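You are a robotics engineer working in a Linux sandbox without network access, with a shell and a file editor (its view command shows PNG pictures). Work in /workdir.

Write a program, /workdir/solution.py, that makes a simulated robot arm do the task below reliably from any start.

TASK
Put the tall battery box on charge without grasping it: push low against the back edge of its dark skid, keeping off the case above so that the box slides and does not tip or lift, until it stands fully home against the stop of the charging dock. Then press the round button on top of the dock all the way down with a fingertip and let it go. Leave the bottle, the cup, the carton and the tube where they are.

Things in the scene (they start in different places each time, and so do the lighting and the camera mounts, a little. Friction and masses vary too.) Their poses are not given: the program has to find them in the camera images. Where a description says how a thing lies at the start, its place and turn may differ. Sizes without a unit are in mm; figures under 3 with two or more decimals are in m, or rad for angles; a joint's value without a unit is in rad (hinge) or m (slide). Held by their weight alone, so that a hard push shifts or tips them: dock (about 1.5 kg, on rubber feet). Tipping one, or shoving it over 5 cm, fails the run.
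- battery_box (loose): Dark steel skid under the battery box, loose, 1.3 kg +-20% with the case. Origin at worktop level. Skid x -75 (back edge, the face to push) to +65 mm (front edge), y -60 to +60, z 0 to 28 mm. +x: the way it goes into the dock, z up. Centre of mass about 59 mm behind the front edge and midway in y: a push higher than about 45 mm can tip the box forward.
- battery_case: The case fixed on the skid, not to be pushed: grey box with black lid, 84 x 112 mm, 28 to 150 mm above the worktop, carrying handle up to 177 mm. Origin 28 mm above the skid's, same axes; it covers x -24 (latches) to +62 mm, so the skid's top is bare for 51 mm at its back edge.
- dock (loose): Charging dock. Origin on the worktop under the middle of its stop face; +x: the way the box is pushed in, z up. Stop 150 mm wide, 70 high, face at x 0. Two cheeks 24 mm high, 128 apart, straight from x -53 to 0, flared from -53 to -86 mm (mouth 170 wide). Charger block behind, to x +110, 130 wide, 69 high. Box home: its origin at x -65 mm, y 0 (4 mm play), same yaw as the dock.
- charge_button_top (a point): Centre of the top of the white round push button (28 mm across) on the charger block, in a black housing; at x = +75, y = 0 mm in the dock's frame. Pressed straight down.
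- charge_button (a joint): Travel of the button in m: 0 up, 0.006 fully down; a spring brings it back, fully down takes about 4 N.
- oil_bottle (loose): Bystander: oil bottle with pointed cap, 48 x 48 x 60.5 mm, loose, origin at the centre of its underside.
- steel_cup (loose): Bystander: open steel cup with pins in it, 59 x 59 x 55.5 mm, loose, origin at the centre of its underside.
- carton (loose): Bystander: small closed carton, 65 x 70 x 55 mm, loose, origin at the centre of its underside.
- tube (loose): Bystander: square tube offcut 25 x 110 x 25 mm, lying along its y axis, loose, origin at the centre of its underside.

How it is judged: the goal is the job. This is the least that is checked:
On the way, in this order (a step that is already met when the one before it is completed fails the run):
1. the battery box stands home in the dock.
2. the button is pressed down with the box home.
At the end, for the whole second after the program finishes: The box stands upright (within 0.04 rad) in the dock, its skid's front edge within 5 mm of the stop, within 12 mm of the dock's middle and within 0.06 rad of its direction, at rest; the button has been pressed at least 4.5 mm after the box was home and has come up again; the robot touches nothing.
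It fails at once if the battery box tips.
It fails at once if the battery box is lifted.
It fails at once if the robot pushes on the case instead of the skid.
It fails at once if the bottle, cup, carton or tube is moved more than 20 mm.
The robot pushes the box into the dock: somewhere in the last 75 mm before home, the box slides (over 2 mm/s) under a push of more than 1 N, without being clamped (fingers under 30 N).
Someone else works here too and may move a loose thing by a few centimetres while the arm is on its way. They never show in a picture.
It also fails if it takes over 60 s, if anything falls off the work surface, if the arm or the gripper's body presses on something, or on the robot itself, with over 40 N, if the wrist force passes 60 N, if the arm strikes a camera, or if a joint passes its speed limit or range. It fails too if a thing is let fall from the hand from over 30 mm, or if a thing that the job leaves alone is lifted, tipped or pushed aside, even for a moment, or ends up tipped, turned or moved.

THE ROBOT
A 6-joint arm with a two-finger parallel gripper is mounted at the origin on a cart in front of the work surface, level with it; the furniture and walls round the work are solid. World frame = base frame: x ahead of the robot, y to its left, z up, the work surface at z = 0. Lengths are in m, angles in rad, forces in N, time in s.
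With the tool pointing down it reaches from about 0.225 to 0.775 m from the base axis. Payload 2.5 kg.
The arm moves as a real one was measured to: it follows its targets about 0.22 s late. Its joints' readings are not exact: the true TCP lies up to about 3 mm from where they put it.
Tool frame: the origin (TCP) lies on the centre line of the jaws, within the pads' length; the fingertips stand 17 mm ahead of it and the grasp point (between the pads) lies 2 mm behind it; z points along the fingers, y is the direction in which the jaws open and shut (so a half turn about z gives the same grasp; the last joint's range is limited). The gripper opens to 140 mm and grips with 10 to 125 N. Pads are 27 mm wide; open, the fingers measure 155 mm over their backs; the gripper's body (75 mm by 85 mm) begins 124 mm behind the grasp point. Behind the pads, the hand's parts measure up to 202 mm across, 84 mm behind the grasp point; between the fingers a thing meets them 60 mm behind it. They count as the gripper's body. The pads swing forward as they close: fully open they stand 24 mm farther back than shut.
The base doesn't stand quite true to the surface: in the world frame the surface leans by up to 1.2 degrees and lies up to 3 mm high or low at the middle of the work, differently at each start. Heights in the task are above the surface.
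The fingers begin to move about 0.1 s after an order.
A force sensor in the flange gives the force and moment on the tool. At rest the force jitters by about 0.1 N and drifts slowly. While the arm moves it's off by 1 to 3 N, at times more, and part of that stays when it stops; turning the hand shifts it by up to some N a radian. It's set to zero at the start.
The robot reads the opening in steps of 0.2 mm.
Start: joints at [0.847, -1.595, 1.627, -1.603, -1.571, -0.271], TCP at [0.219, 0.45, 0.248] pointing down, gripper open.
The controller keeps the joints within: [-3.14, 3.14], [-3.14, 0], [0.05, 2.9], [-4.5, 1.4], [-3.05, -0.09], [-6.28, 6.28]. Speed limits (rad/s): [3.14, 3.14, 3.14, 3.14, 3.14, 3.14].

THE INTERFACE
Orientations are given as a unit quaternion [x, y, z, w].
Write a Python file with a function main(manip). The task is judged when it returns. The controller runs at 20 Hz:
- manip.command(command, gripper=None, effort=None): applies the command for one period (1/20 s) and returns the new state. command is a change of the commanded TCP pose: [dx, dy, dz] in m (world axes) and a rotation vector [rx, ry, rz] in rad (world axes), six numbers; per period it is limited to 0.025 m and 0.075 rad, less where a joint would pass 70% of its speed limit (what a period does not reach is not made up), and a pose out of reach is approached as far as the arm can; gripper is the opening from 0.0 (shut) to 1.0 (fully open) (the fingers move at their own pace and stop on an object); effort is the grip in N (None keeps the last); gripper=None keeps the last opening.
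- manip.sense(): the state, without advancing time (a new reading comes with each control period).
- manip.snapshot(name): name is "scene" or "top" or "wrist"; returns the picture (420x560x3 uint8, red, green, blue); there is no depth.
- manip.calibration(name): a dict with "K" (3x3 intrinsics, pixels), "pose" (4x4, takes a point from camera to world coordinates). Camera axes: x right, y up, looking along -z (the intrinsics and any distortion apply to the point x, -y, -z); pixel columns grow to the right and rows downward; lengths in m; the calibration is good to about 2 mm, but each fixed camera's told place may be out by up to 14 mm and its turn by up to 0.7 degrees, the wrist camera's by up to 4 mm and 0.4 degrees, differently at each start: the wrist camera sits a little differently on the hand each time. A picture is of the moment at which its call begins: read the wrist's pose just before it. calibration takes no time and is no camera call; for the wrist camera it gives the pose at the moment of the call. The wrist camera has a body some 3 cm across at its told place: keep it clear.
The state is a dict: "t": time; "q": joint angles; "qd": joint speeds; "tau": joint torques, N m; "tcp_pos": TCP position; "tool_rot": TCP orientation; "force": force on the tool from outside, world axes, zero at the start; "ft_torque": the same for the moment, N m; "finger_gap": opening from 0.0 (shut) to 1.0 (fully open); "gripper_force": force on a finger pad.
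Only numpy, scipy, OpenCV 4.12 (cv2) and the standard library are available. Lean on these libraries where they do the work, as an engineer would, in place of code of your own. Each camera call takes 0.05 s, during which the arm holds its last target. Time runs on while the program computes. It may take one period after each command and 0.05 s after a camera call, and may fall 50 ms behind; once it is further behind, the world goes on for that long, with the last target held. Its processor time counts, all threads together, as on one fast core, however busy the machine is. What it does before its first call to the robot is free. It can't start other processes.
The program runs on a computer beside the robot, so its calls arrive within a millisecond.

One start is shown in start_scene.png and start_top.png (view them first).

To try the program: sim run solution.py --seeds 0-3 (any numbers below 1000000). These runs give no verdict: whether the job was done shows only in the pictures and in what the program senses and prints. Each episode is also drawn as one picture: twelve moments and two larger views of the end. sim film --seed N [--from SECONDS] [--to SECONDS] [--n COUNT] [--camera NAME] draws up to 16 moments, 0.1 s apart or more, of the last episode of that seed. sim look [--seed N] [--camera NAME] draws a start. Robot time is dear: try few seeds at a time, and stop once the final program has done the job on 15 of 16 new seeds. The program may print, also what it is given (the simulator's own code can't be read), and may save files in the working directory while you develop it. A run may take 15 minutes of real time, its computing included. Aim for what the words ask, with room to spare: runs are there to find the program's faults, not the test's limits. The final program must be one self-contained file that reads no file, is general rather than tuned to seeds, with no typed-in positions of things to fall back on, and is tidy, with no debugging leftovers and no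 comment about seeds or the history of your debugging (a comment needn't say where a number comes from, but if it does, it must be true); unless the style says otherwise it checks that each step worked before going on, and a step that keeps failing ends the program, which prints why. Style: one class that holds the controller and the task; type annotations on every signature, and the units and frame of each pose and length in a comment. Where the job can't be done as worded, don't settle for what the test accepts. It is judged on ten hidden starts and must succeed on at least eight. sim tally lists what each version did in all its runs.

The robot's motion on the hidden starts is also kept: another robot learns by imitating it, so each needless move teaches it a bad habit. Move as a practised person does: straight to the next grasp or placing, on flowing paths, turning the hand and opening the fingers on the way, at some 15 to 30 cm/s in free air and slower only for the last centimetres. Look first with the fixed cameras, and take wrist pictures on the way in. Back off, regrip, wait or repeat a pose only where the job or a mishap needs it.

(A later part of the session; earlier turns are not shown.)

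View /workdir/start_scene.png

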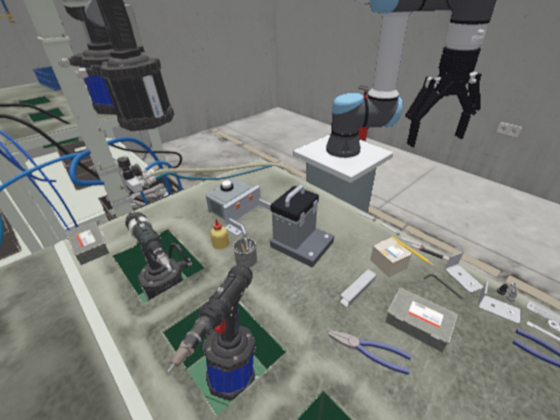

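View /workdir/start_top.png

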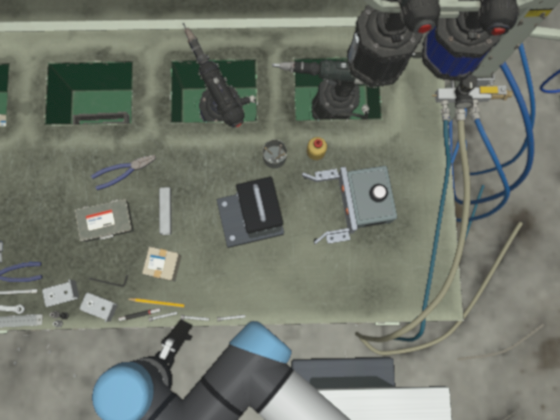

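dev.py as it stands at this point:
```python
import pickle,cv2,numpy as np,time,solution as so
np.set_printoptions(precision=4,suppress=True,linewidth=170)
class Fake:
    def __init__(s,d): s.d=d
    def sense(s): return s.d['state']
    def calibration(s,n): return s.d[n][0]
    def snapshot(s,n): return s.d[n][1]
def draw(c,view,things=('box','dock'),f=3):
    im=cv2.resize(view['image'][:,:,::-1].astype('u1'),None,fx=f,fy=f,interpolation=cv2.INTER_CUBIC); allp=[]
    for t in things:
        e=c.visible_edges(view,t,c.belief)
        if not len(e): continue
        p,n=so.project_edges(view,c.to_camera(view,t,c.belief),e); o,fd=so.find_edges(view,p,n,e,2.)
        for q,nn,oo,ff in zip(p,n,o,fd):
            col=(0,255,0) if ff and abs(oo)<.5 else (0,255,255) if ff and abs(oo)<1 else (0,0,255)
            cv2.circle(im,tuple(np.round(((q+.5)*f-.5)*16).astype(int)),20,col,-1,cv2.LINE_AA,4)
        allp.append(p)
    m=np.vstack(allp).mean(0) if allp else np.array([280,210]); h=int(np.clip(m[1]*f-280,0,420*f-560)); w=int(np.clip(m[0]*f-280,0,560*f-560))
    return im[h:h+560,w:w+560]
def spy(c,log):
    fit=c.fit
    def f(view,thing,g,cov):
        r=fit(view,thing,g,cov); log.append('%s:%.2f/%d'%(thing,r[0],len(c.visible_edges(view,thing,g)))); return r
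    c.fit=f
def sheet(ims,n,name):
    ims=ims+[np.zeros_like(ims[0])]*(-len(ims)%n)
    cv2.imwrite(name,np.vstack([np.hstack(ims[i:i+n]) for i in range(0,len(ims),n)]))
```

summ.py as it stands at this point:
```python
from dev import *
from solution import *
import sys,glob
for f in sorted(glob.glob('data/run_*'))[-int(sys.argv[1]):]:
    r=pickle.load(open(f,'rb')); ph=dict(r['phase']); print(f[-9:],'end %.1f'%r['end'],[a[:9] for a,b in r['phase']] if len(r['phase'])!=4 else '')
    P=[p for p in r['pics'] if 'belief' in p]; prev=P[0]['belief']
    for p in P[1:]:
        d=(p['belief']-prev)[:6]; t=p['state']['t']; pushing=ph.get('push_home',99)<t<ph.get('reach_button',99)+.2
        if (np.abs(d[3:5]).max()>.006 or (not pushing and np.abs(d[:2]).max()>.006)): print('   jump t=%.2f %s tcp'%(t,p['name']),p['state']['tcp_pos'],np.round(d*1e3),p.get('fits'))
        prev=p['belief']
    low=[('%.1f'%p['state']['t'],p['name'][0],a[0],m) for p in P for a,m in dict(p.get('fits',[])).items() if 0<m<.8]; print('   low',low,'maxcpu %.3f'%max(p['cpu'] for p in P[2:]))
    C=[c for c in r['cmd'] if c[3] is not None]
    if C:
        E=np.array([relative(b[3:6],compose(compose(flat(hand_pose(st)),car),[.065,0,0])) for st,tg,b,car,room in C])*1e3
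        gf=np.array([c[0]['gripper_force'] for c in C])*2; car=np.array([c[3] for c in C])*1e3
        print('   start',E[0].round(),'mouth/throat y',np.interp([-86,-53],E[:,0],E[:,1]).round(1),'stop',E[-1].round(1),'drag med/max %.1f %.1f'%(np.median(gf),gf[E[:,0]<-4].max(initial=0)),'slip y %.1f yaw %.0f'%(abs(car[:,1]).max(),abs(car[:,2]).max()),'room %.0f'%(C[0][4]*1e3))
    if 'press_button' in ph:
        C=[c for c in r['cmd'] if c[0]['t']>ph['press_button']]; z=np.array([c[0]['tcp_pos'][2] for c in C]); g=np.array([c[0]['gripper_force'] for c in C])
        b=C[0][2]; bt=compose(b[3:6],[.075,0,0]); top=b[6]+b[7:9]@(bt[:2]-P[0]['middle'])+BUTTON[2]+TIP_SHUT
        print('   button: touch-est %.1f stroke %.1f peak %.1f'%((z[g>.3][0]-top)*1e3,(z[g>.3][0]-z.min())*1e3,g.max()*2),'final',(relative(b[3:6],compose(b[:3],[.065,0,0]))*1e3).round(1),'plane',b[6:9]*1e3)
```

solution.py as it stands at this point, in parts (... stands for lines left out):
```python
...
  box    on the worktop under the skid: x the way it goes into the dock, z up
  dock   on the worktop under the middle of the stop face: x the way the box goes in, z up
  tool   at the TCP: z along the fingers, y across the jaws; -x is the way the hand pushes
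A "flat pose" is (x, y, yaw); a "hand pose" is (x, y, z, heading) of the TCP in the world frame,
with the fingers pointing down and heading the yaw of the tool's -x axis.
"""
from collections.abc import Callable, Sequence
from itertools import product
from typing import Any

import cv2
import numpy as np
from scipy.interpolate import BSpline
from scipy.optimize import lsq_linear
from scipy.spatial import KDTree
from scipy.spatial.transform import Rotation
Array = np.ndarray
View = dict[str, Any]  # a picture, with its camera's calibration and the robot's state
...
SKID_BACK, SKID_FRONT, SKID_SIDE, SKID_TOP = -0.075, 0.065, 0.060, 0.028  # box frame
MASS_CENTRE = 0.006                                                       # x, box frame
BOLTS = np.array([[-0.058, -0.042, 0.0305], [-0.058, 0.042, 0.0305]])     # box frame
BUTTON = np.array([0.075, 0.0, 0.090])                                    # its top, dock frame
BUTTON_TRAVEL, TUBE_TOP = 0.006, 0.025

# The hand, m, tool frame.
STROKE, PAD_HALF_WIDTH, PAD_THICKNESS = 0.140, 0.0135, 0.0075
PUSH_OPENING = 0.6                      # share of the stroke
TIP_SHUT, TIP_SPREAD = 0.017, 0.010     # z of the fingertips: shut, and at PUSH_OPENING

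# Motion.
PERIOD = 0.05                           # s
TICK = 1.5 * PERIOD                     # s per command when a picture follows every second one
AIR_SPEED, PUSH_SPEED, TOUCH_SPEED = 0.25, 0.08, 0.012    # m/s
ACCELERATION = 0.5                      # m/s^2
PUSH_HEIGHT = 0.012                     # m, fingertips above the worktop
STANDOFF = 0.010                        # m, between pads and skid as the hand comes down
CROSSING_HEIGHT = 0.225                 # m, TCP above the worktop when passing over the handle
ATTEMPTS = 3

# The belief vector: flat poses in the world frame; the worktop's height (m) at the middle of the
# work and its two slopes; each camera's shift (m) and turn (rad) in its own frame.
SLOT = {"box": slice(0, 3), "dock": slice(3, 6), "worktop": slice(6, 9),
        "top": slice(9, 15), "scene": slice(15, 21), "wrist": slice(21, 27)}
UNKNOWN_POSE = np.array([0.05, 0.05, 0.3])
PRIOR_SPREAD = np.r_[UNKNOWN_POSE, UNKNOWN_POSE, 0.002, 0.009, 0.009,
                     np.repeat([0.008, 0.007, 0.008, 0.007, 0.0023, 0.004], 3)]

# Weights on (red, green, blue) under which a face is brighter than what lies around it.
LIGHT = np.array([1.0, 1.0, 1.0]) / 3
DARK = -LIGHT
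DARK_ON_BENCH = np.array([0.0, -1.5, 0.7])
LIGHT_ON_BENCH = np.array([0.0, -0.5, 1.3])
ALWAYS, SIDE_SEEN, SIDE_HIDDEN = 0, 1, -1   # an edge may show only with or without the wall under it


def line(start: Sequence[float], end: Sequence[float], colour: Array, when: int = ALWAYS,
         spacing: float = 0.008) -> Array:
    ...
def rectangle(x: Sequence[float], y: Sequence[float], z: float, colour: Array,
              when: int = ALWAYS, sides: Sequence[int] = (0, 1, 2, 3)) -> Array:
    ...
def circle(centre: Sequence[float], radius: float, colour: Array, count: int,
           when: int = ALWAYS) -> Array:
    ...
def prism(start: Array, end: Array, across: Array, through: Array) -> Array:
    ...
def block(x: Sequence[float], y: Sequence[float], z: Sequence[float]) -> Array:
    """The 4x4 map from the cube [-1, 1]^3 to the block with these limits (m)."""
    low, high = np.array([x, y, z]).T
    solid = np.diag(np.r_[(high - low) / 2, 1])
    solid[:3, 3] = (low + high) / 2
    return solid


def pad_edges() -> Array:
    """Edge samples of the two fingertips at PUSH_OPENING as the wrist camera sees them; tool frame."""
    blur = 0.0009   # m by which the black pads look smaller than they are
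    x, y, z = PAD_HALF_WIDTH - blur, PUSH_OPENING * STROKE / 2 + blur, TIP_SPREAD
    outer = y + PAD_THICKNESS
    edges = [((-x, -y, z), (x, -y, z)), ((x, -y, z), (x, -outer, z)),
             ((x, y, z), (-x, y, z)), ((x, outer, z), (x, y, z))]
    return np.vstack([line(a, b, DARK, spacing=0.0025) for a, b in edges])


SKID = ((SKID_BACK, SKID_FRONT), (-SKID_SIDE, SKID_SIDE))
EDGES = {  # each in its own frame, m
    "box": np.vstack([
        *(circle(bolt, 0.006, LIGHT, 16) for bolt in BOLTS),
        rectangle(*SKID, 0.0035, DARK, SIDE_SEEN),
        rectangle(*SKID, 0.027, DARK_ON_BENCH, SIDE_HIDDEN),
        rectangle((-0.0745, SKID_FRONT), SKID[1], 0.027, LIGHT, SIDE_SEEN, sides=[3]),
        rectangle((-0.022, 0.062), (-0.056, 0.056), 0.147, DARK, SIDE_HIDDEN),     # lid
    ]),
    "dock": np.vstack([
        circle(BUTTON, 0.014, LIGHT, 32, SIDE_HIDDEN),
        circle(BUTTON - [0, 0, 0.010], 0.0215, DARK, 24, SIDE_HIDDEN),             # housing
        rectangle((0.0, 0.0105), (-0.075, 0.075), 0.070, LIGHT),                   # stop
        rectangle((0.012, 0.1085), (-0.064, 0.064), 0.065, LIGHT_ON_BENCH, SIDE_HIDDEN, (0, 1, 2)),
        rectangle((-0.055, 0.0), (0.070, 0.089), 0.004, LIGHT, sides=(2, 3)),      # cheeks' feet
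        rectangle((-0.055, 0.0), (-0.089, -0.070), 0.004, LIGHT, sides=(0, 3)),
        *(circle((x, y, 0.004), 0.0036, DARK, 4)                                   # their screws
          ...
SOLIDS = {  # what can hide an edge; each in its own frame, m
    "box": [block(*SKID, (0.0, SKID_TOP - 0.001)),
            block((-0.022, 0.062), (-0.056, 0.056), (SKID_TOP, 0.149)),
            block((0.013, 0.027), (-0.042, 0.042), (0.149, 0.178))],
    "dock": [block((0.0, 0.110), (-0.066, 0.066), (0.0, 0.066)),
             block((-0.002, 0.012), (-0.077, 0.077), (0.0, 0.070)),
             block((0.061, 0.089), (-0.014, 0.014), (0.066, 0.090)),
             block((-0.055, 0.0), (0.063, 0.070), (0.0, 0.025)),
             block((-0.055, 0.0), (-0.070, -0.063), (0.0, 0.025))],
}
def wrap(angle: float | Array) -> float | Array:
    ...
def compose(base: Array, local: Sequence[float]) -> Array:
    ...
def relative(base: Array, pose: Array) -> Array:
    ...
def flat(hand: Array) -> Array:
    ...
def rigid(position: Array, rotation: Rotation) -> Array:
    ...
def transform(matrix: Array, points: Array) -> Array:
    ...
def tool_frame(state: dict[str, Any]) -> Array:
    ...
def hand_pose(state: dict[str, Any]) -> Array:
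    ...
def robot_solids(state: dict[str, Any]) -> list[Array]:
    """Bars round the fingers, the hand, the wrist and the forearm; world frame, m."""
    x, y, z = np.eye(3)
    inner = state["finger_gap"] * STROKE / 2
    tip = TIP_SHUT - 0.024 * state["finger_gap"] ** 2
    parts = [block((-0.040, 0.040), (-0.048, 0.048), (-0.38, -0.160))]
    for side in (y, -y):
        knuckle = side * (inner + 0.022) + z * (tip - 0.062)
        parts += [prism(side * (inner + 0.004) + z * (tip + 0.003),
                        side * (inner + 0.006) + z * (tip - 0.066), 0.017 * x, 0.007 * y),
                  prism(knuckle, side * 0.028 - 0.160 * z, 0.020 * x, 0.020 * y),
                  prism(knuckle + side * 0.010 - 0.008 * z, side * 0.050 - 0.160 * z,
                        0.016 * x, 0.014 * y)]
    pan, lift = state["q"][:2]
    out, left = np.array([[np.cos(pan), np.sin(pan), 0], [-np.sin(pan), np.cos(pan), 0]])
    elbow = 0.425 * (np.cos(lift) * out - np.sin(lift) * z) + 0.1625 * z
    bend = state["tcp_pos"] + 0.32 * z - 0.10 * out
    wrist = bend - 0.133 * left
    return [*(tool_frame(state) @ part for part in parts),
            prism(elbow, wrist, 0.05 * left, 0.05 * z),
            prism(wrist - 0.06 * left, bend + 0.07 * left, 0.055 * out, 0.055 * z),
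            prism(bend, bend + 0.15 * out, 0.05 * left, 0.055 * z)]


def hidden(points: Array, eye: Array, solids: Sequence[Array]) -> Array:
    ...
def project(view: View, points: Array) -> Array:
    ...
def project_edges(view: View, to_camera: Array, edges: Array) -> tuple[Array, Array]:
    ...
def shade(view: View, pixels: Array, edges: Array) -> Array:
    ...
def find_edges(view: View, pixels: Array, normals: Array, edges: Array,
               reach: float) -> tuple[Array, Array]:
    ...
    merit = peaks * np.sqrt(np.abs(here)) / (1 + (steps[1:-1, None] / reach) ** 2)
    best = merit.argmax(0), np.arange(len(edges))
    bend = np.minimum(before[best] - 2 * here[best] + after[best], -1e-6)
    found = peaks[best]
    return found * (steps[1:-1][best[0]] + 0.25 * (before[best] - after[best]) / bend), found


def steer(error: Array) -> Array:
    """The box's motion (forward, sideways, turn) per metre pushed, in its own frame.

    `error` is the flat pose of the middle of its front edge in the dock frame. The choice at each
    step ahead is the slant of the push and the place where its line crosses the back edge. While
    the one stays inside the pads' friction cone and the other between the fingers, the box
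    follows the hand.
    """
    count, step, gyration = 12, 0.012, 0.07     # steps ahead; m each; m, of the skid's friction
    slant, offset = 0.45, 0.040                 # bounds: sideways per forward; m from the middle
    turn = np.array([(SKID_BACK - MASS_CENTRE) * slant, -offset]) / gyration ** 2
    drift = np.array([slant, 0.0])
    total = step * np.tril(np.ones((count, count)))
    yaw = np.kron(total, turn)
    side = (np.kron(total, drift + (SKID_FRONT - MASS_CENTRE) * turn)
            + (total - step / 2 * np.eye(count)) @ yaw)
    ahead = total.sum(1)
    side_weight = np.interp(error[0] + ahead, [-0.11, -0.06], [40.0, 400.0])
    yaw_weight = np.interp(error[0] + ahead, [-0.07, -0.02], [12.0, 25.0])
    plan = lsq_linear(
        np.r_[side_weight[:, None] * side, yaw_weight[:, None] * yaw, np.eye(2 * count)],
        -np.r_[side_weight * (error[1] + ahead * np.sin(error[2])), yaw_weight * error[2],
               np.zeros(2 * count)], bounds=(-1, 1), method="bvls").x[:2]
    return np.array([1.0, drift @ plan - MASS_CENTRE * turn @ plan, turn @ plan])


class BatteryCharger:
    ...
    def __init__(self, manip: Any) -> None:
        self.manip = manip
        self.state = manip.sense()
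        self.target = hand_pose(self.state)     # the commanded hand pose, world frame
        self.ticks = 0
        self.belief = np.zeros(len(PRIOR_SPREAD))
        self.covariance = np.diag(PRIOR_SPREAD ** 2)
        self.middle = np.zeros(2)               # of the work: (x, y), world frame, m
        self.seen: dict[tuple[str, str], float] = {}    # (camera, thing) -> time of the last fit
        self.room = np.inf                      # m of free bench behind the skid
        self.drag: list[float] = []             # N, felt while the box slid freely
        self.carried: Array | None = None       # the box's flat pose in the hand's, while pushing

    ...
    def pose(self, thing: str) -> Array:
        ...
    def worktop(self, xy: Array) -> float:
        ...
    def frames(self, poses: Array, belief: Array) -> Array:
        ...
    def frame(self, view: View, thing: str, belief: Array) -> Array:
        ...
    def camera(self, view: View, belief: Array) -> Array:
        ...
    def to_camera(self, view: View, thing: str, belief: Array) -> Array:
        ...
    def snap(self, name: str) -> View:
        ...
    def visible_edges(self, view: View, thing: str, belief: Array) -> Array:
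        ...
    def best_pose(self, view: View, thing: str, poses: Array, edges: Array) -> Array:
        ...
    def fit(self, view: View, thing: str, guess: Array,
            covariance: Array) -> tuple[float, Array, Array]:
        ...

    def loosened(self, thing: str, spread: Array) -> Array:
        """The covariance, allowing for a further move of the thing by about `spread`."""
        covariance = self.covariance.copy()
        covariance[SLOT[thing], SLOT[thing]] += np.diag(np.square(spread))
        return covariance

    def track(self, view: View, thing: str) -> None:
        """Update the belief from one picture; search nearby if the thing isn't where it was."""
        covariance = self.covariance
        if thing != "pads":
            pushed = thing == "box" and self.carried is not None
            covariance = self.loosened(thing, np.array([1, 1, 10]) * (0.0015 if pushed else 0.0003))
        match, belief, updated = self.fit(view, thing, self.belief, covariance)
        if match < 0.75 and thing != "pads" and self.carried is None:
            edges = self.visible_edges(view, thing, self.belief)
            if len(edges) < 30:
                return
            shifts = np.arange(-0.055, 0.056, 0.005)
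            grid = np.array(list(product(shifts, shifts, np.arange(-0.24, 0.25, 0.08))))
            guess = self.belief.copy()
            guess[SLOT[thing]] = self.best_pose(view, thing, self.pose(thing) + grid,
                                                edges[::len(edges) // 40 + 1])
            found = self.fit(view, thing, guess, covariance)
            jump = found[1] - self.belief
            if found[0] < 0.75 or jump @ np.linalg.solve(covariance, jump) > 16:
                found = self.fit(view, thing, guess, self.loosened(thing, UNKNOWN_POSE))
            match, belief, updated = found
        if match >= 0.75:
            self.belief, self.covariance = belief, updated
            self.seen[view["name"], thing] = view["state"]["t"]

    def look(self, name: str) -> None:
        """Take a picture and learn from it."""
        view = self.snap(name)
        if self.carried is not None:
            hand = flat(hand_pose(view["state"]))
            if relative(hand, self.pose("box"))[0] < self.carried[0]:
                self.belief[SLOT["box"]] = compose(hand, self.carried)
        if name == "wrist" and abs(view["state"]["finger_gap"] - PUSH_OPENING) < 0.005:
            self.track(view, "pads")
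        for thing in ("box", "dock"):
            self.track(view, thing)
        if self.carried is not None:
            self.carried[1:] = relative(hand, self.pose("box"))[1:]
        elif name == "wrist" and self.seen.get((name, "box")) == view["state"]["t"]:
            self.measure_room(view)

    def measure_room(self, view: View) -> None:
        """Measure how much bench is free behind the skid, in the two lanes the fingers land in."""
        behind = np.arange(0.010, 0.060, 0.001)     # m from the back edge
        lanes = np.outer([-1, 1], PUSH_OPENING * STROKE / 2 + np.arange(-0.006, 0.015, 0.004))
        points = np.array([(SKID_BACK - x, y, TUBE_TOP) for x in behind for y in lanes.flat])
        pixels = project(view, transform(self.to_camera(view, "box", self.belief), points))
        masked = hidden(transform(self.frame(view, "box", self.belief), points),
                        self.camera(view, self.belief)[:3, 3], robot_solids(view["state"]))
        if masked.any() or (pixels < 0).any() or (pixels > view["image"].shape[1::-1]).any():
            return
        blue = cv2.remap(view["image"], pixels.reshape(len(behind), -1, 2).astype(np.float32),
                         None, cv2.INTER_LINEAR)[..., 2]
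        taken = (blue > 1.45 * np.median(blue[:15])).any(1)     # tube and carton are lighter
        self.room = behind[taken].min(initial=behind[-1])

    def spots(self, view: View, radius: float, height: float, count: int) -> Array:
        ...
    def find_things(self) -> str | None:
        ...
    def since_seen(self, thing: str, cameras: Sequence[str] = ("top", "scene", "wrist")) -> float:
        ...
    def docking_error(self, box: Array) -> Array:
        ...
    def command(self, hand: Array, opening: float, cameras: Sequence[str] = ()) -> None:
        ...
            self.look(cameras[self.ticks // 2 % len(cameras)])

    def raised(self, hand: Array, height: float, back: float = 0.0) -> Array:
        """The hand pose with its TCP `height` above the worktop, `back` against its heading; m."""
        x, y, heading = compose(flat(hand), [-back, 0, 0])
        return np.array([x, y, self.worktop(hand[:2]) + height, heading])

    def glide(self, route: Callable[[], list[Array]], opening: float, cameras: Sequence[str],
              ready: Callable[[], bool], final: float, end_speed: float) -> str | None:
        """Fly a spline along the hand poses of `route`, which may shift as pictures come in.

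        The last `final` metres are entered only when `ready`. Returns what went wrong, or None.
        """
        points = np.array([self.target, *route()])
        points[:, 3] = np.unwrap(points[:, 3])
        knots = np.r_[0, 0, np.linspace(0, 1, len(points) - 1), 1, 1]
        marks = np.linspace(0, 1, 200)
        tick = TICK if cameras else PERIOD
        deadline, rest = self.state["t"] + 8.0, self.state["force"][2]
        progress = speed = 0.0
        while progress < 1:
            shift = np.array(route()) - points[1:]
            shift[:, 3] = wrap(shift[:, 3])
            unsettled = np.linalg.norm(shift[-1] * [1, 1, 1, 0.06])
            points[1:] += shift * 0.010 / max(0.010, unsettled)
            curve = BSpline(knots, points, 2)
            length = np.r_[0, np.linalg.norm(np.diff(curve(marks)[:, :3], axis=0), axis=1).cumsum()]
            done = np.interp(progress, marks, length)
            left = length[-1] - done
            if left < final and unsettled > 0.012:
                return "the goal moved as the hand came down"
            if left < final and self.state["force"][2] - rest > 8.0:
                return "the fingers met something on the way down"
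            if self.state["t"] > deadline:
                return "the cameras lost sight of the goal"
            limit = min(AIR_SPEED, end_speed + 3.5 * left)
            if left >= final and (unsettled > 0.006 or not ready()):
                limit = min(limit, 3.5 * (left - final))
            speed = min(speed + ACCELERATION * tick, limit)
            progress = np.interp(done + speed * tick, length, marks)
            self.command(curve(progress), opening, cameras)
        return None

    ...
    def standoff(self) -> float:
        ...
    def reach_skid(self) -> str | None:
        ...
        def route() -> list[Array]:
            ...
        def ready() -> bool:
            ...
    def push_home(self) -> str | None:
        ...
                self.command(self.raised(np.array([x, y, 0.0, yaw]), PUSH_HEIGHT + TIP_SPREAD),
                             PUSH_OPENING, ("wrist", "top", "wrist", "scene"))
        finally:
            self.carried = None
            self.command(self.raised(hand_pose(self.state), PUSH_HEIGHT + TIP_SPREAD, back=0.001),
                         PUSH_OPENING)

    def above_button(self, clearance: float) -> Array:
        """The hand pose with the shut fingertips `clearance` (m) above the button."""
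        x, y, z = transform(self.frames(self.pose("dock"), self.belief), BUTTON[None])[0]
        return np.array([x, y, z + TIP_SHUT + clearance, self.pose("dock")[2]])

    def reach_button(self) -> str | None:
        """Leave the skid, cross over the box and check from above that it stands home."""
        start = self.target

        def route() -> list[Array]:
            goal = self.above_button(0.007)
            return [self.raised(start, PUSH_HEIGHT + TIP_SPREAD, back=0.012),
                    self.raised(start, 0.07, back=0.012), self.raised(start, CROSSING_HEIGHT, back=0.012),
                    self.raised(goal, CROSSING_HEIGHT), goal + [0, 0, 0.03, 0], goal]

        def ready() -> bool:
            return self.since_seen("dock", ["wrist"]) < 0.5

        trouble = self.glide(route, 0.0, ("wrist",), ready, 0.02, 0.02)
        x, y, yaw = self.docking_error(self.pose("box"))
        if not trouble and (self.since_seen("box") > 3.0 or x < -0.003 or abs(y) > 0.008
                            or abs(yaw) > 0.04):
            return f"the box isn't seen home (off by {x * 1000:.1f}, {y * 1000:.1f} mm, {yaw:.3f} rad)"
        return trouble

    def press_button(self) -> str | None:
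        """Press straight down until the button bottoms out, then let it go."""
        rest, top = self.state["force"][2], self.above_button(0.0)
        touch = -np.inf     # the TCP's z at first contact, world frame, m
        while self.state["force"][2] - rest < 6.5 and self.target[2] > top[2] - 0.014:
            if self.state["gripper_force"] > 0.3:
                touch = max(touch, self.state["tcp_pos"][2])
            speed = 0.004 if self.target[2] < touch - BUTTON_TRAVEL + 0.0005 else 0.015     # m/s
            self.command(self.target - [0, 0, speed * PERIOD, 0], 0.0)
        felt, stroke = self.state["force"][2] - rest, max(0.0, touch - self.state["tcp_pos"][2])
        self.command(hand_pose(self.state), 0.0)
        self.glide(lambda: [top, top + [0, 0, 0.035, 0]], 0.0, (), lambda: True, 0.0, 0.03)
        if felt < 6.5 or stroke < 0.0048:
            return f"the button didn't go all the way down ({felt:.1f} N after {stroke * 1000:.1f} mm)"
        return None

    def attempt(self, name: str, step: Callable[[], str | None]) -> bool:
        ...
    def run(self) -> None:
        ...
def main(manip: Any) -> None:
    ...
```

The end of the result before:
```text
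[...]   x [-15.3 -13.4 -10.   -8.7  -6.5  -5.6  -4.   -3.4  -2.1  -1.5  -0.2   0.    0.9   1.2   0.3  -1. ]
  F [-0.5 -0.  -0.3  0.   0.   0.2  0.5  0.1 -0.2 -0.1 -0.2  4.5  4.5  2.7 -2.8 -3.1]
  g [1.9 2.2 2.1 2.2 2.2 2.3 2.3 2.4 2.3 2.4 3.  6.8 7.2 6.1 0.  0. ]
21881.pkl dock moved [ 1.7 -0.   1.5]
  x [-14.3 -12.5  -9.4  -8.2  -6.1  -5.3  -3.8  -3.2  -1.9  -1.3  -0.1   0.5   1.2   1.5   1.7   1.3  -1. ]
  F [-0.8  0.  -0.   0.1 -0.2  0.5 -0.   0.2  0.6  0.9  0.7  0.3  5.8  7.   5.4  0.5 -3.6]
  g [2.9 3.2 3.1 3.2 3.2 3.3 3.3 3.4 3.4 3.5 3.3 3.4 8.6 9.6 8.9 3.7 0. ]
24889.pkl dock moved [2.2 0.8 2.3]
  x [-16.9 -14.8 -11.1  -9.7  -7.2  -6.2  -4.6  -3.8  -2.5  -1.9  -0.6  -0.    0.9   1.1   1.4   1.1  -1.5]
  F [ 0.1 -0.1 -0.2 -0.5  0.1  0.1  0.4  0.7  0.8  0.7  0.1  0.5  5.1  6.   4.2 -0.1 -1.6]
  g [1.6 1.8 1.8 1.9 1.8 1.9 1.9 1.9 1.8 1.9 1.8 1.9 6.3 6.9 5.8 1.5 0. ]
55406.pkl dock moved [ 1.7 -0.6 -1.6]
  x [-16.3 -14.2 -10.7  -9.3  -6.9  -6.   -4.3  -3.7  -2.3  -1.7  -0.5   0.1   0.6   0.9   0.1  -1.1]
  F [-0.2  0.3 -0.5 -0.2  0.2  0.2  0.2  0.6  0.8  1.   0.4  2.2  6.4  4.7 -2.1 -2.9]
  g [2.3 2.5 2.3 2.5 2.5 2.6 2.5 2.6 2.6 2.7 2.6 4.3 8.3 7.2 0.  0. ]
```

```bash
cd /workdir; cat > t12.py <<'E'
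from dev import *
from solution import *
import glob
r=pickle.load(open(glob.glob('data/run_*24889.pkl')[0],'rb'))
W=[p for p in r['pics'] if 2.6<p['state']['t']<6.5 and p['name']=='wrist']; S=[p for p in r['pics'] if 3.4<p['state']['t']<6.5 and p['name']=='scene']
sheet([p['im'][:,:,::-1] for p in W[1:12:2]]+[cv2.resize(p['im'][110:320,120:400,::-1],None,fx=2,fy=2) for p in S[1:4]],3,'a.png')
S,L=pickle.load(open('data/survey.pkl','rb')); d=S[0]
cv2.imwrite('b.png',np.hstack([cv2.resize(d[n][1][:,:,::-1],None,fx=1.6,fy=1.6) for n in ('top','scene')]))
for p in W[1:12:2]: print(p['state']['tcp_pos'])
E
python3 t12.py
```

View /workdir/a.png

View /workdir/b.png

```text
[0.6665 0.4162 0.064 ]
[0.6657 0.4123 0.0273]
[0.6462 0.3905 0.0266]
[0.6343 0.3445 0.0264]
[0.6306 0.2966 0.0264]
[0.6276 0.2621 0.0265]
```

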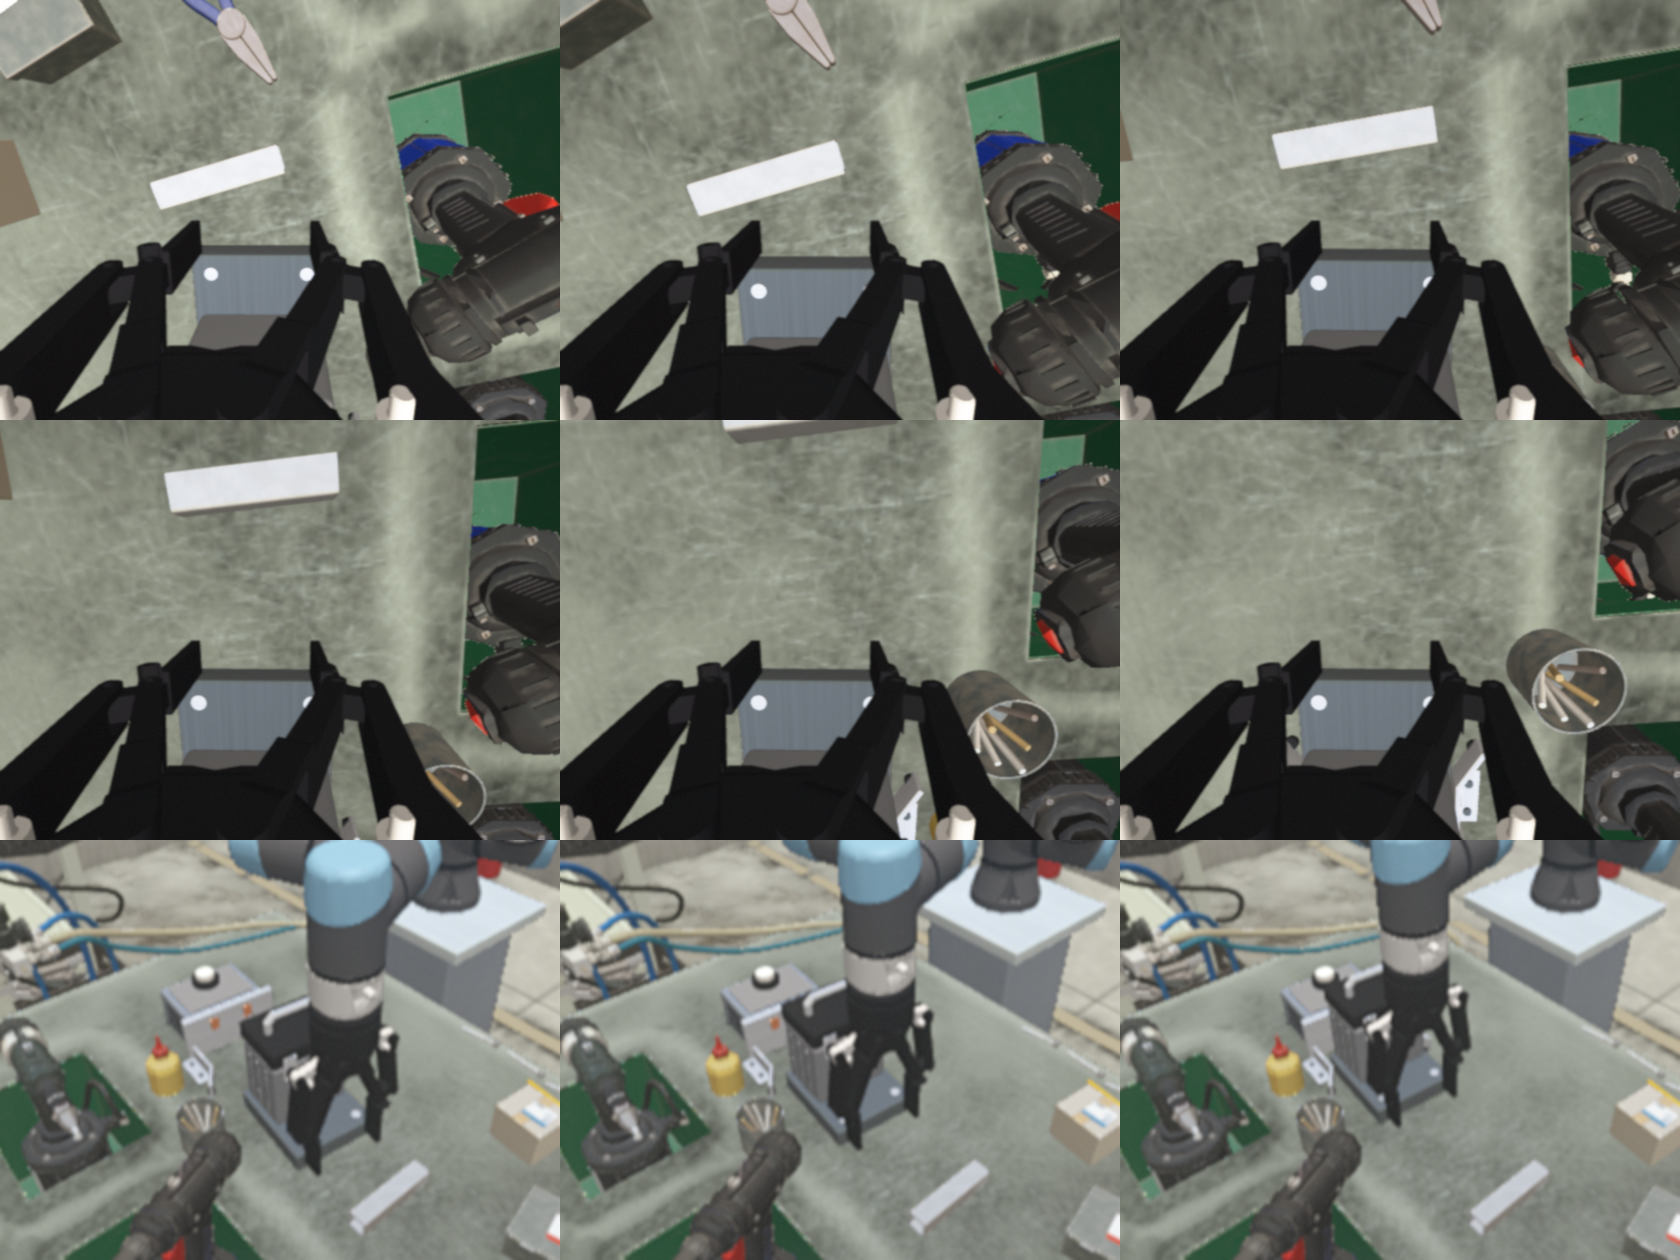

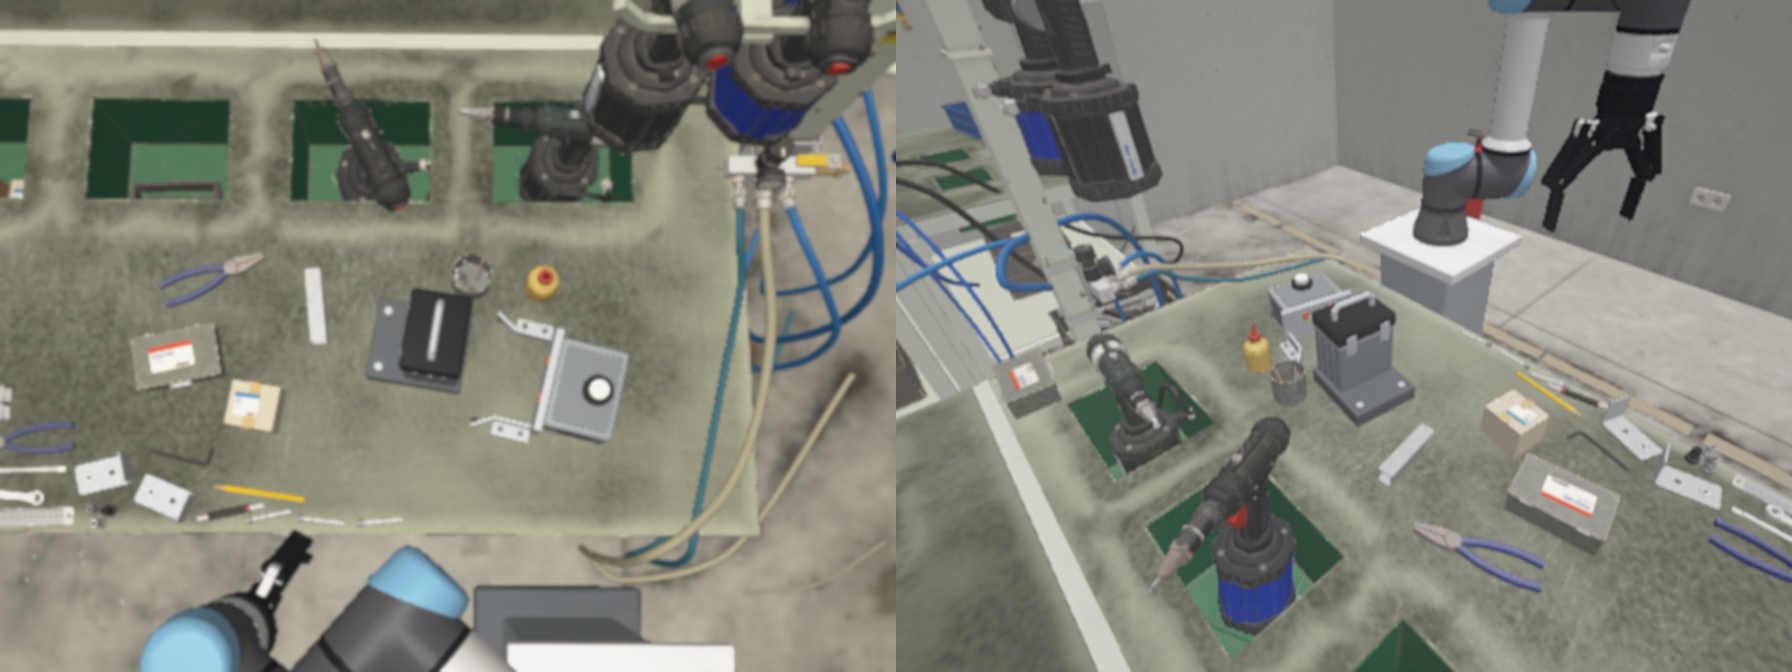

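```bash
cd /workdir; cat > v.py <<'E'
import pickle,numpy as np
np.set_printoptions(precision=3,suppress=True)
d=pickle.load(open('data/survey.pkl','rb'))[0][0]
def bp(c,uv,z):
    K,T=c['K'],c['pose']; r=T[:3,:3]@(np.linalg.solve(K,[*uv,1])*[1,-1,-1]); return T[:3,3]+r*(z-T[2,3])/r[2]
for z in (.25,.3,.33,.36,.4,.44): print(z,bp(d['top'][0],(622/1.6,150/1.6),z),bp(d['scene'][0],(264/1.6,178/1.6),z))
E
python3 v.py
python3 - <<'E'
s=open('/workdir/solution.py').read()
def rep(a,b):
    global s
    assert s.count(a)==1,a; s=s.replace(a,b)
def between(a,b,new):
    global s
    i=s.index(a); j=s.index(b,i); s=s[:i]+new+s[j:]
between("PUSH_OPENING = 0.6","# Motion.",'''PAD_BEHIND_SKID = PAD_HALF_WIDTH - SKID_BACK    # from the TCP to the box's origin while pushing
PUSH_OPENING = 0.6                      # share of the stroke
LANDING_OPENINGS = (PUSH_OPENING, 0.45, 0.3, 0.15)      # the narrower ones are for tight spots

''')
rep('''def pad_edges() -> Array:''','''def fingertip(opening: float) -> float:
    """The fingertips' z (m) in the tool frame; they swing back as the fingers open."""
    return 0.017 - 0.024 * max(0.0, opening) ** 2.4


def pad_edges() -> Array:''')
rep("STROKE / 2 + blur, TIP_SPREAD","STROKE / 2 + blur, fingertip(PUSH_OPENING)")
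rep('''tip = TIP_SHUT - 0.024 * state["finger_gap"] ** 2''','''tip = fingertip(state["finger_gap"])''')
rep("z + TIP_SHUT + clearance","z + fingertip(0.0) + clearance")
rep("STANDOFF = 0.010                        # m, between pads and skid as the hand comes down\n",
    "STANDOFF = (0.002, 0.010)               # m, least and most between pads and skid on landing\nTIGHT_ROOM = 0.033                      # m behind the skid, below which the hand feels its way down\n")
rep("AIR_SPEED, PUSH_SPEED, TOUCH_SPEED = 0.25, 0.08, 0.012    # m/s","AIR_SPEED, PUSH_SPEED, TOUCH_SPEED = 0.25, 0.09, 0.012    # m/s")
rep("def steer(error: Array) -> Array:","def steer(error: Array, opening: float) -> Array:")
rep("slant, offset = 0.45, 0.040                 # bounds","slant, offset = 0.45, opening * STROKE / 2  # bounds")
rep('''        self.room = np.inf                      # m of free bench behind the skid
''','''        self.landing = PUSH_OPENING             # the opening with which to come down behind the skid
        self.room = np.inf                      # m of free bench there for the fingers
''')
between("    def measure_room","    def spots",'''    def choose_landing(self, view: View) -> None:
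        """Pick the widest opening at which both fingers find free bench behind the skid."""
        behind, across = np.arange(0.016, 0.060, 0.001), np.arange(-0.058, 0.059, 0.002)    # m
        points = np.array([(SKID_BACK - x, y, TUBE_TOP) for x in behind for y in across])   # box frame
        pixels = project(view, transform(self.to_camera(view, "box", self.belief), points))
        masked = hidden(transform(self.frame(view, "box", self.belief), points[:len(across)]),
                        self.camera(view, self.belief)[:3, 3], robot_solids(view["state"]))
        if masked.any() or (pixels < 0).any() or (pixels > view["image"].shape[1::-1]).any():
            return
        blue = cv2.remap(view["image"], pixels.reshape(len(behind), -1, 2).astype(np.float32),
                         None, cv2.INTER_LINEAR)[..., 2]
        taken = blue > 1.45 * np.median(blue[:8])       # the tube and the carton are lighter
        rooms = {}
        for opening in LANDING_OPENINGS[LANDING_OPENINGS.index(self.landing):]:
            lanes = np.abs(np.abs(across) - (opening * STROKE + PAD_THICKNESS) / 2) < 0.009
            rooms[opening] = behind[taken[:, lanes].any(1)].min(initial=behind[-1])
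        if ("wrist", "pads") in self.seen:              # the pads are measured at PUSH_OPENING
            self.landing = max(rooms, key=lambda o: (min(rooms[o], TIGHT_ROOM), o))
        self.room = rooms[self.landing]

''')
rep("self.measure_room(view)","self.choose_landing(view)")
between('''        if match < 0.75 and thing != "pads" and self.carried is None:''','''        if match >= 0.75:''','''        if match < GOOD_MATCH and thing != "pads" and not pushed:
            guess = self.search(view, thing)
            if guess is not None:
                match, belief, updated = self.fit(view, thing, guess, covariance)
                jump = belief - self.belief
                if match < GOOD_MATCH or jump @ np.linalg.solve(covariance, jump) > 16:
                    moved = self.loosened(thing, UNKNOWN_POSE)
                    match, belief, updated = self.fit(view, thing, guess, moved)
''')
rep("        if match >= 0.75:","        if match >= GOOD_MATCH:")
rep('''        covariance = self.covariance
        if thing != "pads":
            pushed = thing == "box" and self.carried is not None
''','''        pushed = thing == "box" and self.carried is not None
        covariance = self.covariance
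        if thing != "pads":
''')
rep('''    def track(self''','''    def search(self, view: View, thing: str) -> Array | None:
        """The belief with the thing put at its likeliest pose nearby; None if too little shows."""
        edges = self.visible_edges(view, thing, self.belief)
        if len(edges) < 40:
            return None
        guess = self.belief.copy()
        guess[SLOT[thing]] = self.best_pose(view, thing, self.pose(thing) + SEARCH_GRID,
                                            edges[::len(edges) // 40 + 1])
        return guess

    def track(self''')
rep('''
# Weights on''','''SEARCH_GRID = np.mgrid[-0.055:0.056:0.005, -0.055:0.056:0.005, -0.24:0.25:0.08].reshape(3, -1).T
GOOD_MATCH = 0.75                       # share of the visible edges that a fit must explain

# Weights on''')
rep("from itertools import product\n","")
between("    def glide(","    def above_button",'''    def glide(self, route: Callable[[], list[Array]], opening: Callable[[], float],
              cameras: Sequence[str], pace: Callable[[float], float],
              ready: Callable[[], bool] = lambda: True, final: float = 0.0) -> str | None:
        """Fly a spline along the hand poses of `route`, which may shift as pictures come in.

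        `pace` gives the speed (m/s) for the length left (m). The last `final` metres are entered
        only when `ready`, and are guarded by force. Returns what went wrong, or None.
        """
        points = np.array([self.target, *route()])
        points[:, 3] = np.unwrap(points[:, 3])
        knots = np.r_[0, 0, np.linspace(0, 1, len(points) - 1), 1, 1]
        marks = np.linspace(0, 1, 200)
        tick = TICK if cameras else PERIOD
        deadline, rest = self.state["t"] + 8.0, self.state["force"][2]
        progress = speed = 0.0
        while progress < 1:
            shift = np.array(route()) - points[1:]
            shift[:, 3] = wrap(shift[:, 3])
            unsettled = np.linalg.norm(shift[-1] * [1, 1, 1, 0.06])     # m, a turn counted at 60 mm
            points[1:] += shift * 0.010 / max(0.010, unsettled)
            curve = BSpline(knots, points, 2)
            length = np.r_[0, np.linalg.norm(np.diff(curve(marks)[:, :3], axis=0), axis=1).cumsum()]
            done = np.interp(progress, marks, length)
            left = length[-1] - done
            if left < final and unsettled > 0.012:
                return "the goal moved as the hand came down"
            if left < final and self.state["force"][2] - rest > 6.0:
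                self.command(hand_pose(self.state) + [0, 0, 0.005, 0], opening())
                return "the fingers met something on the way down"
            if self.state["t"] > deadline:
                return "the cameras lost sight of the goal"
            limit = min(AIR_SPEED, pace(left))
            if left >= final and (unsettled > 0.006 or not ready()):
                limit = min(limit, 3.5 * (left - final))
            speed = min(speed + ACCELERATION * tick, limit)
            progress = np.interp(done + speed * tick, length, marks)
            self.command(curve(progress), opening(), cameras)
        return None

    # The task; each step returns what went wrong, or None

    def reach_skid(self) -> str | None:
        """Bring the spread fingertips down behind the skid."""
        start = self.target
        low = start[2] - self.worktop(start[:2]) < CROSSING_HEIGHT
        beyond = relative(self.pose("box"), flat(start))[0] > SKID_FRONT
        self.landing = PUSH_OPENING

        def route() -> list[Array]:
            standoff = np.clip(self.room / 2 - PAD_HALF_WIDTH, *STANDOFF)
            x, y, yaw = compose(self.pose("box"), [-PAD_BEHIND_SKID - standoff, 0, 0])
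            goal = np.array([x, y, 0.0, yaw])
            if low and beyond:
                way = [self.raised(hand, CROSSING_HEIGHT) for hand in (start, goal)]
            elif low:
                way = [self.raised(start, 0.15)]
            else:
                way = [self.raised(goal, 0.19, back=standoff)]
            return way + [self.raised(goal, height)
                          for height in (0.13, 0.08, PUSH_HEIGHT + fingertip(self.landing))]

        def pace(left: float) -> float:
            slow = 0.05 if self.room < TIGHT_ROOM else 0.0      # m, from above the carton down
            return 0.025 + 3.5 * max(0.0, left - slow)

        return self.glide(route, lambda: self.landing, ("wrist", "scene", "wrist", "top"), pace,
                          lambda: self.since_seen("box", ["wrist"]) < 0.5, final=0.055)

    def push_home(self) -> str | None:
        """Slide the box along a steered path until the stop holds it."""
        self.carried = relative(flat(self.target), self.pose("box"))
        travel = PAD_BEHIND_SKID - self.carried[0]      # m since the pads met the skid
        self.carried[0] = PAD_BEHIND_SKID
        rest, speed, opening = self.state["force"], 0.0, self.landing
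        felt: list[float] = []                          # N, against the push
        try:
            while True:
                box = compose(flat(self.target), self.carried)      # where the commands put it
                error = self.docking_error(box)
                gap = -self.docking_error(compose(flat(hand_pose(self.state)), self.carried))[0]
                felt.append((rest - self.state["force"])[:2] @ [np.cos(box[2]), np.sin(box[2])])
                if travel > 0.008 and gap > 0.006:
                    self.drag.append(felt[-1])
                drag = np.median(self.drag[-15:] or [8.0])
                if gap < -0.005 or (gap < 0.004 and felt[-1] > drag + 2.5):
                    return None
                if min(felt[-3:]) > drag + 4.5 or felt[-1] > 25.0:
                    return f"the box jammed {gap * 1000:.0f} mm short of the stop"
                if self.since_seen("box") > 1.5 or travel > 0.3:
                    return "the box was lost on the way"
                limit = min(PUSH_SPEED, TOUCH_SPEED + 2.5 * max(0.0, -error[0] - 0.004))
                speed = min(speed + 0.15 * TICK, limit, 0.03 if travel < 0 else limit)
                motion = np.array([1.0, 0.0, 0.0]) if travel < 0 else steer(error, opening)
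                travel += speed * TICK
                opening = np.interp(travel, [0.010, 0.035], [self.landing, PUSH_OPENING])
                x, y, yaw = compose(compose(box, motion * speed * TICK),
                                    relative(self.carried, np.zeros(3)))
                self.command(self.raised(np.array([x, y, 0.0, yaw]), PUSH_HEIGHT + fingertip(opening)),
                             opening, ("wrist", "top", "wrist", "scene"))
        finally:
            self.carried = None
            self.command(self.raised(hand_pose(self.state), PUSH_HEIGHT + fingertip(opening),
                                     back=0.003), opening)

''')
between("    def reach_button","    def press_button",'''    def reach_button(self) -> str | None:
        """Leave the skid, cross over the box and check from above that it stands home."""
        start, begun = self.target, self.state["t"]

        def route() -> list[Array]:
            goal = self.above_button(0.007)
            rise = (start[2] - self.worktop(start[:2]), 0.07, CROSSING_HEIGHT)
            return [*(self.raised(start, height, back=0.008) for height in rise),
                    self.raised(goal, CROSSING_HEIGHT), goal + [0, 0, 0.03, 0], goal]

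        trouble = self.glide(route, lambda: 0.0, ("wrist",), lambda left: 0.02 + 3.5 * left,
                             lambda: self.since_seen("dock", ["wrist"]) < 0.5, final=0.02)
        if trouble:
            return trouble
        if self.since_seen("box") > self.state["t"] - begun:
            return "the box wasn't seen after the push"
        x, y, yaw = self.docking_error(self.pose("box"))
        if x < -0.003 or abs(y) > 0.008 or abs(yaw) > 0.04:
            return f"the box is {-x * 1000:.1f} mm short, {y * 1000:.1f} mm aside, {yaw:.3f} rad askew"
        return None

''')
rep("self.glide(lambda: [top, top + [0, 0, 0.035, 0]], 0.0, (), lambda: True, 0.0, 0.03)",
    "self.glide(lambda: [top, top + [0, 0, 0.035, 0]], lambda: 0.0, (), lambda left: 0.03 + 3.5 * left)")
open('/workdir/solution.py','w').write(s)
E
cd /workdir; sed -i 's/BUTTON\[2\]+TIP_SHUT/BUTTON[2]+.017/' summ.py; sed -i "s/'room %.0f'%(C\[0\]\[4\]\*1e3)/'room %.0f open %.2f'%(C[0][4]*1e3,C[0][0]['finger_gap'])/" summ.py
cat > t13.py <<'E'
# offline: pretend a thing was moved (shift the belief) before a given picture, and see how soon the tracker recovers
from dev import *
from solution import *
import glob,sys
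rng=np.random.default_rng(0); res=[]
for f in sorted(glob.glob('data/run_*'))[-int(sys.argv[1]):]:
    r=pickle.load(open(f,'rb')); ph=dict(r['phase'])
    if 'push_home' not in ph: continue
    P=[p for p in r['pics'] if p['state']['t']<ph['push_home']+.35]
    def play(k=None,thing=None,d=None):
        m=Fake({'state':P[0]['state'],**{p['name']:(p['cal'],p['im']) for p in P[:3]}}); c=BatteryCharger(m); assert c.find_things() is None; out=[]
        for i,p in enumerate(P[3:]):
            if i==k: c.belief[SLOT[thing]]+=d
            m.d={'state':p['state'],p['name']:(p['cal'],p['im'])}; t=time.process_time(); c.look(p['name']); out.append(np.r_[c.belief[:6],time.process_time()-t])
        return np.array(out)
    ref=play()
    for trial in range(6):
        k=rng.integers(0,len(P)-6); thing=('box','dock')[trial%2]; a=rng.uniform(0,6.3); d=np.r_[rng.uniform(.015,.045)*np.array([np.cos(a),np.sin(a)]),rng.uniform(-.2,.2)]
        o=play(k,thing,d); e=np.abs((o-ref)[:,:6]*[1,1,.1,1,1,.1]).max(1); bad=np.nonzero(e>.003)[0]
        print(f[-9:-4],thing,'pic',k,'/',len(o),P[3+k]['name'],'z=%.2f'%P[3+k]['state']['tcp_pos'][2],d.round(3),'pictures to recover',len(bad),'final %.1f mm'%(e[-1]*1e3),'cpu %.2f'%o[:,6].max())
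E
OMP_NUM_THREADS=1 OPENBLAS_NUM_THREADS=1 python3 t13.py 10
```

```text
0.25 [0.793 0.022 0.25 ] [ 0.613 -0.255  0.25 ]
0.3 [0.774 0.032 0.3  ] [ 0.668 -0.119  0.3  ]
0.33 [0.762 0.038 0.33 ] [ 0.7   -0.038  0.33 ]
0.36 [0.75  0.044 0.36 ] [0.733 0.043 0.36 ]
0.4 [0.735 0.052 0.4  ] [0.777 0.152 0.4  ]
0.44 [0.719 0.06  0.44 ] [0.82  0.261 0.44 ]
85818 box pic 12 / 18 scene z=0.11 [-0.002  0.016 -0.193] pictures to recover 0 final 0.1 mm cpu 0.06
85818 dock pic 9 / 18 wrist z=0.18 [ 0.017 -0.039  0.043] pictures to recover 1 final 0.0 mm cpu 0.06
85818 box pic 14 / 18 top z=0.05 [-0.041 -0.012  0.126] pictures to recover 4 final 41.5 mm cpu 0.03
85818 dock pic 10 / 18 top z=0.17 [ 0.041  0.001 -0.187] pictures to recover 0 final 0.0 mm cpu 0.06
85818 box pic 11 / 18 wrist z=0.15 [0.018 0.037 0.017] pictures to recover 0 final 0.0 mm cpu 0.07
85818 dock pic 10 / 18 top z=0.17 [-0.009  0.026 -0.189] pictures to recover 0 final 0.0 mm cpu 0.07
86857 box pic 0 / 17 scene z=0.25 [-0.016 -0.03   0.046] pictures to recover 0 final 0.0 mm cpu 0.07
86857 dock pic 1 / 17 wrist z=0.25 [-0.034  0.03   0.192] pictures to recover 1 final 0.0 mm cpu 0.06
86857 box pic 5 / 17 wrist z=0.22 [-0.021 -0.029 -0.044] pictures to recover 0 final 0.0 mm cpu 0.10
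86857 dock pic 9 / 17 wrist z=0.18 [0.024 0.028 0.01 ] pictures to recover 1 final 0.0 mm cpu 0.06
86857 box pic 5 / 17 wrist z=0.22 [-0.042  0.003  0.174] pictures to recover 0 final 0.0 mm cpu 0.11
86857 dock pic 4 / 17 scene z=0.23 [-0.02   0.025 -0.071] pictures to recover 0 final 0.0 mm cpu 0.06
03803 box pic 12 / 21 scene z=0.18 [-0.014  0.023  0.156] pictures to recover 0 final 0.0 mm cpu 0.06
03803 dock pic 10 / 21 top z=0.20 [ 0.005  0.033 -0.166] pictures to recover 0 final 0.0 mm cpu 0.06
03803 box pic 6 / 21 top z=0.22 [ 0.005 -0.022  0.151] pictures to recover 0 final 0.0 mm cpu 0.06
03803 dock pic 14 / 21 top z=0.14 [ 0.023  0.009 -0.14 ] pictures to recover 0 final 0.1 mm cpu 0.05
03803 box pic 15 / 21 wrist z=0.11 [ 0.007 -0.021 -0.179] pictures to recover 0 final 0.0 mm cpu 0.05
03803 dock pic 8 / 21 scene z=0.21 [-0.017  0.012 -0.164] pictures to recover 0 final 0.0 mm cpu 0.06
05176 box pic 8 / 16 scene z=0.18 [-0.011  0.033 -0.12 ] pictures to recover 0 final 0.0 mm cpu 0.06
05176 dock pic 7 / 16 wrist z=0.19 [ 0.024 -0.009 -0.158] pictures to recover 1 final 0.1 mm cpu 0.07
05176 box pic 6 / 16 top z=0.20 [ 0.025 -0.012  0.182] pictures to recover 0 final 0.0 mm cpu 0.08
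05176 dock pic 8 / 16 scene z=0.18 [-0.028 -0.     0.048] pictures to recover 0 final 0.1 mm cpu 0.06
05176 box pic 4 / 16 scene z=0.23 [ 0.027 -0.009  0.103] pictures to recover 0 final 0.0 mm cpu 0.07
05176 dock pic 12 / 16 scene z=0.06 [-0.031  0.     0.114] pictures to recover 0 final 0.2 mm cpu 0.06
38617 box pic 1 / 17 wrist z=0.25 [-0.003 -0.036  0.173] pictures to recover 0 final 0.0 mm cpu 0.06
38617 dock pic 5 / 17 wrist z=0.22 [0.028 0.024 0.171] pictures to recover 0 final 0.1 mm cpu 0.06
38617 box pic 9 / 17 wrist z=0.17 [0.041 0.004 0.192] pictures to recover 0 final 0.2 mm cpu 0.06
38617 dock pic 13 / 17 wrist z=0.06 [ 0.019 -0.005  0.189] pictures to recover 1 final 0.0 mm cpu 0.06
38617 box pic 5 / 17 wrist z=0.22 [ 0.013 -0.026 -0.107] pictures to recover 0 final 0.0 mm cpu 0.06
38617 dock pic 12 / 17 scene z=0.08 [ 0.014 -0.04  -0.094] pictures to recover 0 final 0.0 mm cpu 0.06
21804 box pic 6 / 19 top z=0.22 [-0.04   0.015 -0.184] pictures to recover 0 final 0.0 mm cpu 0.05
21804 dock pic 8 / 19 scene z=0.20 [-0.003 -0.033 -0.189] pictures to recover 0 final 0.0 mm cpu 0.06
21804 box pic 14 / 19 top z=0.07 [0.038 0.004 0.005] pictures to recover 1 final 0.1 mm cpu 0.05
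21804 dock pic 11 / 19 wrist z=0.17 [ 0.015 -0.007  0.137] pictures to recover 1 final 0.1 mm cpu 0.06
21804 box pic 9 / 19 wrist z=0.19 [-0.016  0.023  0.186] pictures to recover 0 final 0.0 mm cpu 0.06
21804 dock pic 1 / 19 wrist z=0.25 [-0.021 -0.009 -0.103] pictures to recover 1 final 0.0 mm cpu 0.06
21881 box pic 3 / 20 wrist z=0.24 [ 0.003  0.019 -0.085] pictures to recover 0 final 0.0 mm cpu 0.06
21881 dock pic 15 / 20 wrist z=0.07 [-0.027 -0.017  0.124] pictures to recover 1 final 0.3 mm cpu 0.06
21881 box pic 1 / 20 wrist z=0.25 [-0.007  0.027  0.127] pictures to recover 0 final 0.0 mm cpu 0.06
21881 dock pic 9 / 20 wrist z=0.20 [-0.03  -0.032 -0.052] pictures to recover 1 final 0.0 mm cpu 0.05
21881 box pic 1 / 20 wrist z=0.25 [-0.033 -0.023 -0.142] pictures to recover 0 final 0.0 mm cpu 0.06
21881 dock pic 9 / 20 wrist z=0.20 [-0.035  0.023 -0.183] pictures to recover 1 final 0.0 mm cpu 0.06
24889 box pic 10 / 21 top z=0.20 [-0.035  0.02  -0.196] pictures to recover 1 final 0.1 mm cpu 0.06
24889 dock pic 14 / 21 top z=0.16 [-0.012  0.013  0.061] pictures to recover 0 final 0.0 mm cpu 0.05
24889 box pic 9 / 21 wrist z=0.21 [-0.012 -0.042 -0.149] pictures to recover 0 final 0.0 mm cpu 0.07
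24889 dock pic 4 / 21 scene z=0.24 [ 0.011 -0.012 -0.048] pictures to recover 0 final 0.0 mm cpu 0.06
24889 box pic 7 / 21 wrist z=0.22 [-0.044  0.003  0.11 ] pictures to recover 0 final 0.0 mm cpu 0.07
24889 dock pic 7 / 21 wrist z=0.22 [-0.008  0.021  0.145] pictures to recover 0 final 0.1 mm cpu 0.07
55406 box pic 10 / 19 top z=0.19 [-0.025 -0.002  0.198] pictures to recover 1 final 0.0 mm cpu 0.06
55406 dock pic 14 / 19 top z=0.09 [-0.008  0.019  0.152] pictures to recover 0 final 0.2 mm cpu 0.05
55406 box pic 4 / 19 scene z=0.23 [-0.021 -0.038  0.17 ] pictures to recover 0 final 0.0 mm cpu 0.06
55406 dock pic 12 / 19 scene z=0.16 [ 0.    -0.041 -0.101] pictures to recover 0 final 0.2 mm cpu 0.06
55406 box pic 9 / 19 wrist z=0.20 [-0.017 -0.032 -0.133] pictures to recover 0 final 0.0 mm cpu 0.06
55406 dock pic 2 / 19 top z=0.24 [-0.034  0.026  0.025] pictures to recover 0 final 0.0 mm cpu 0.06
```

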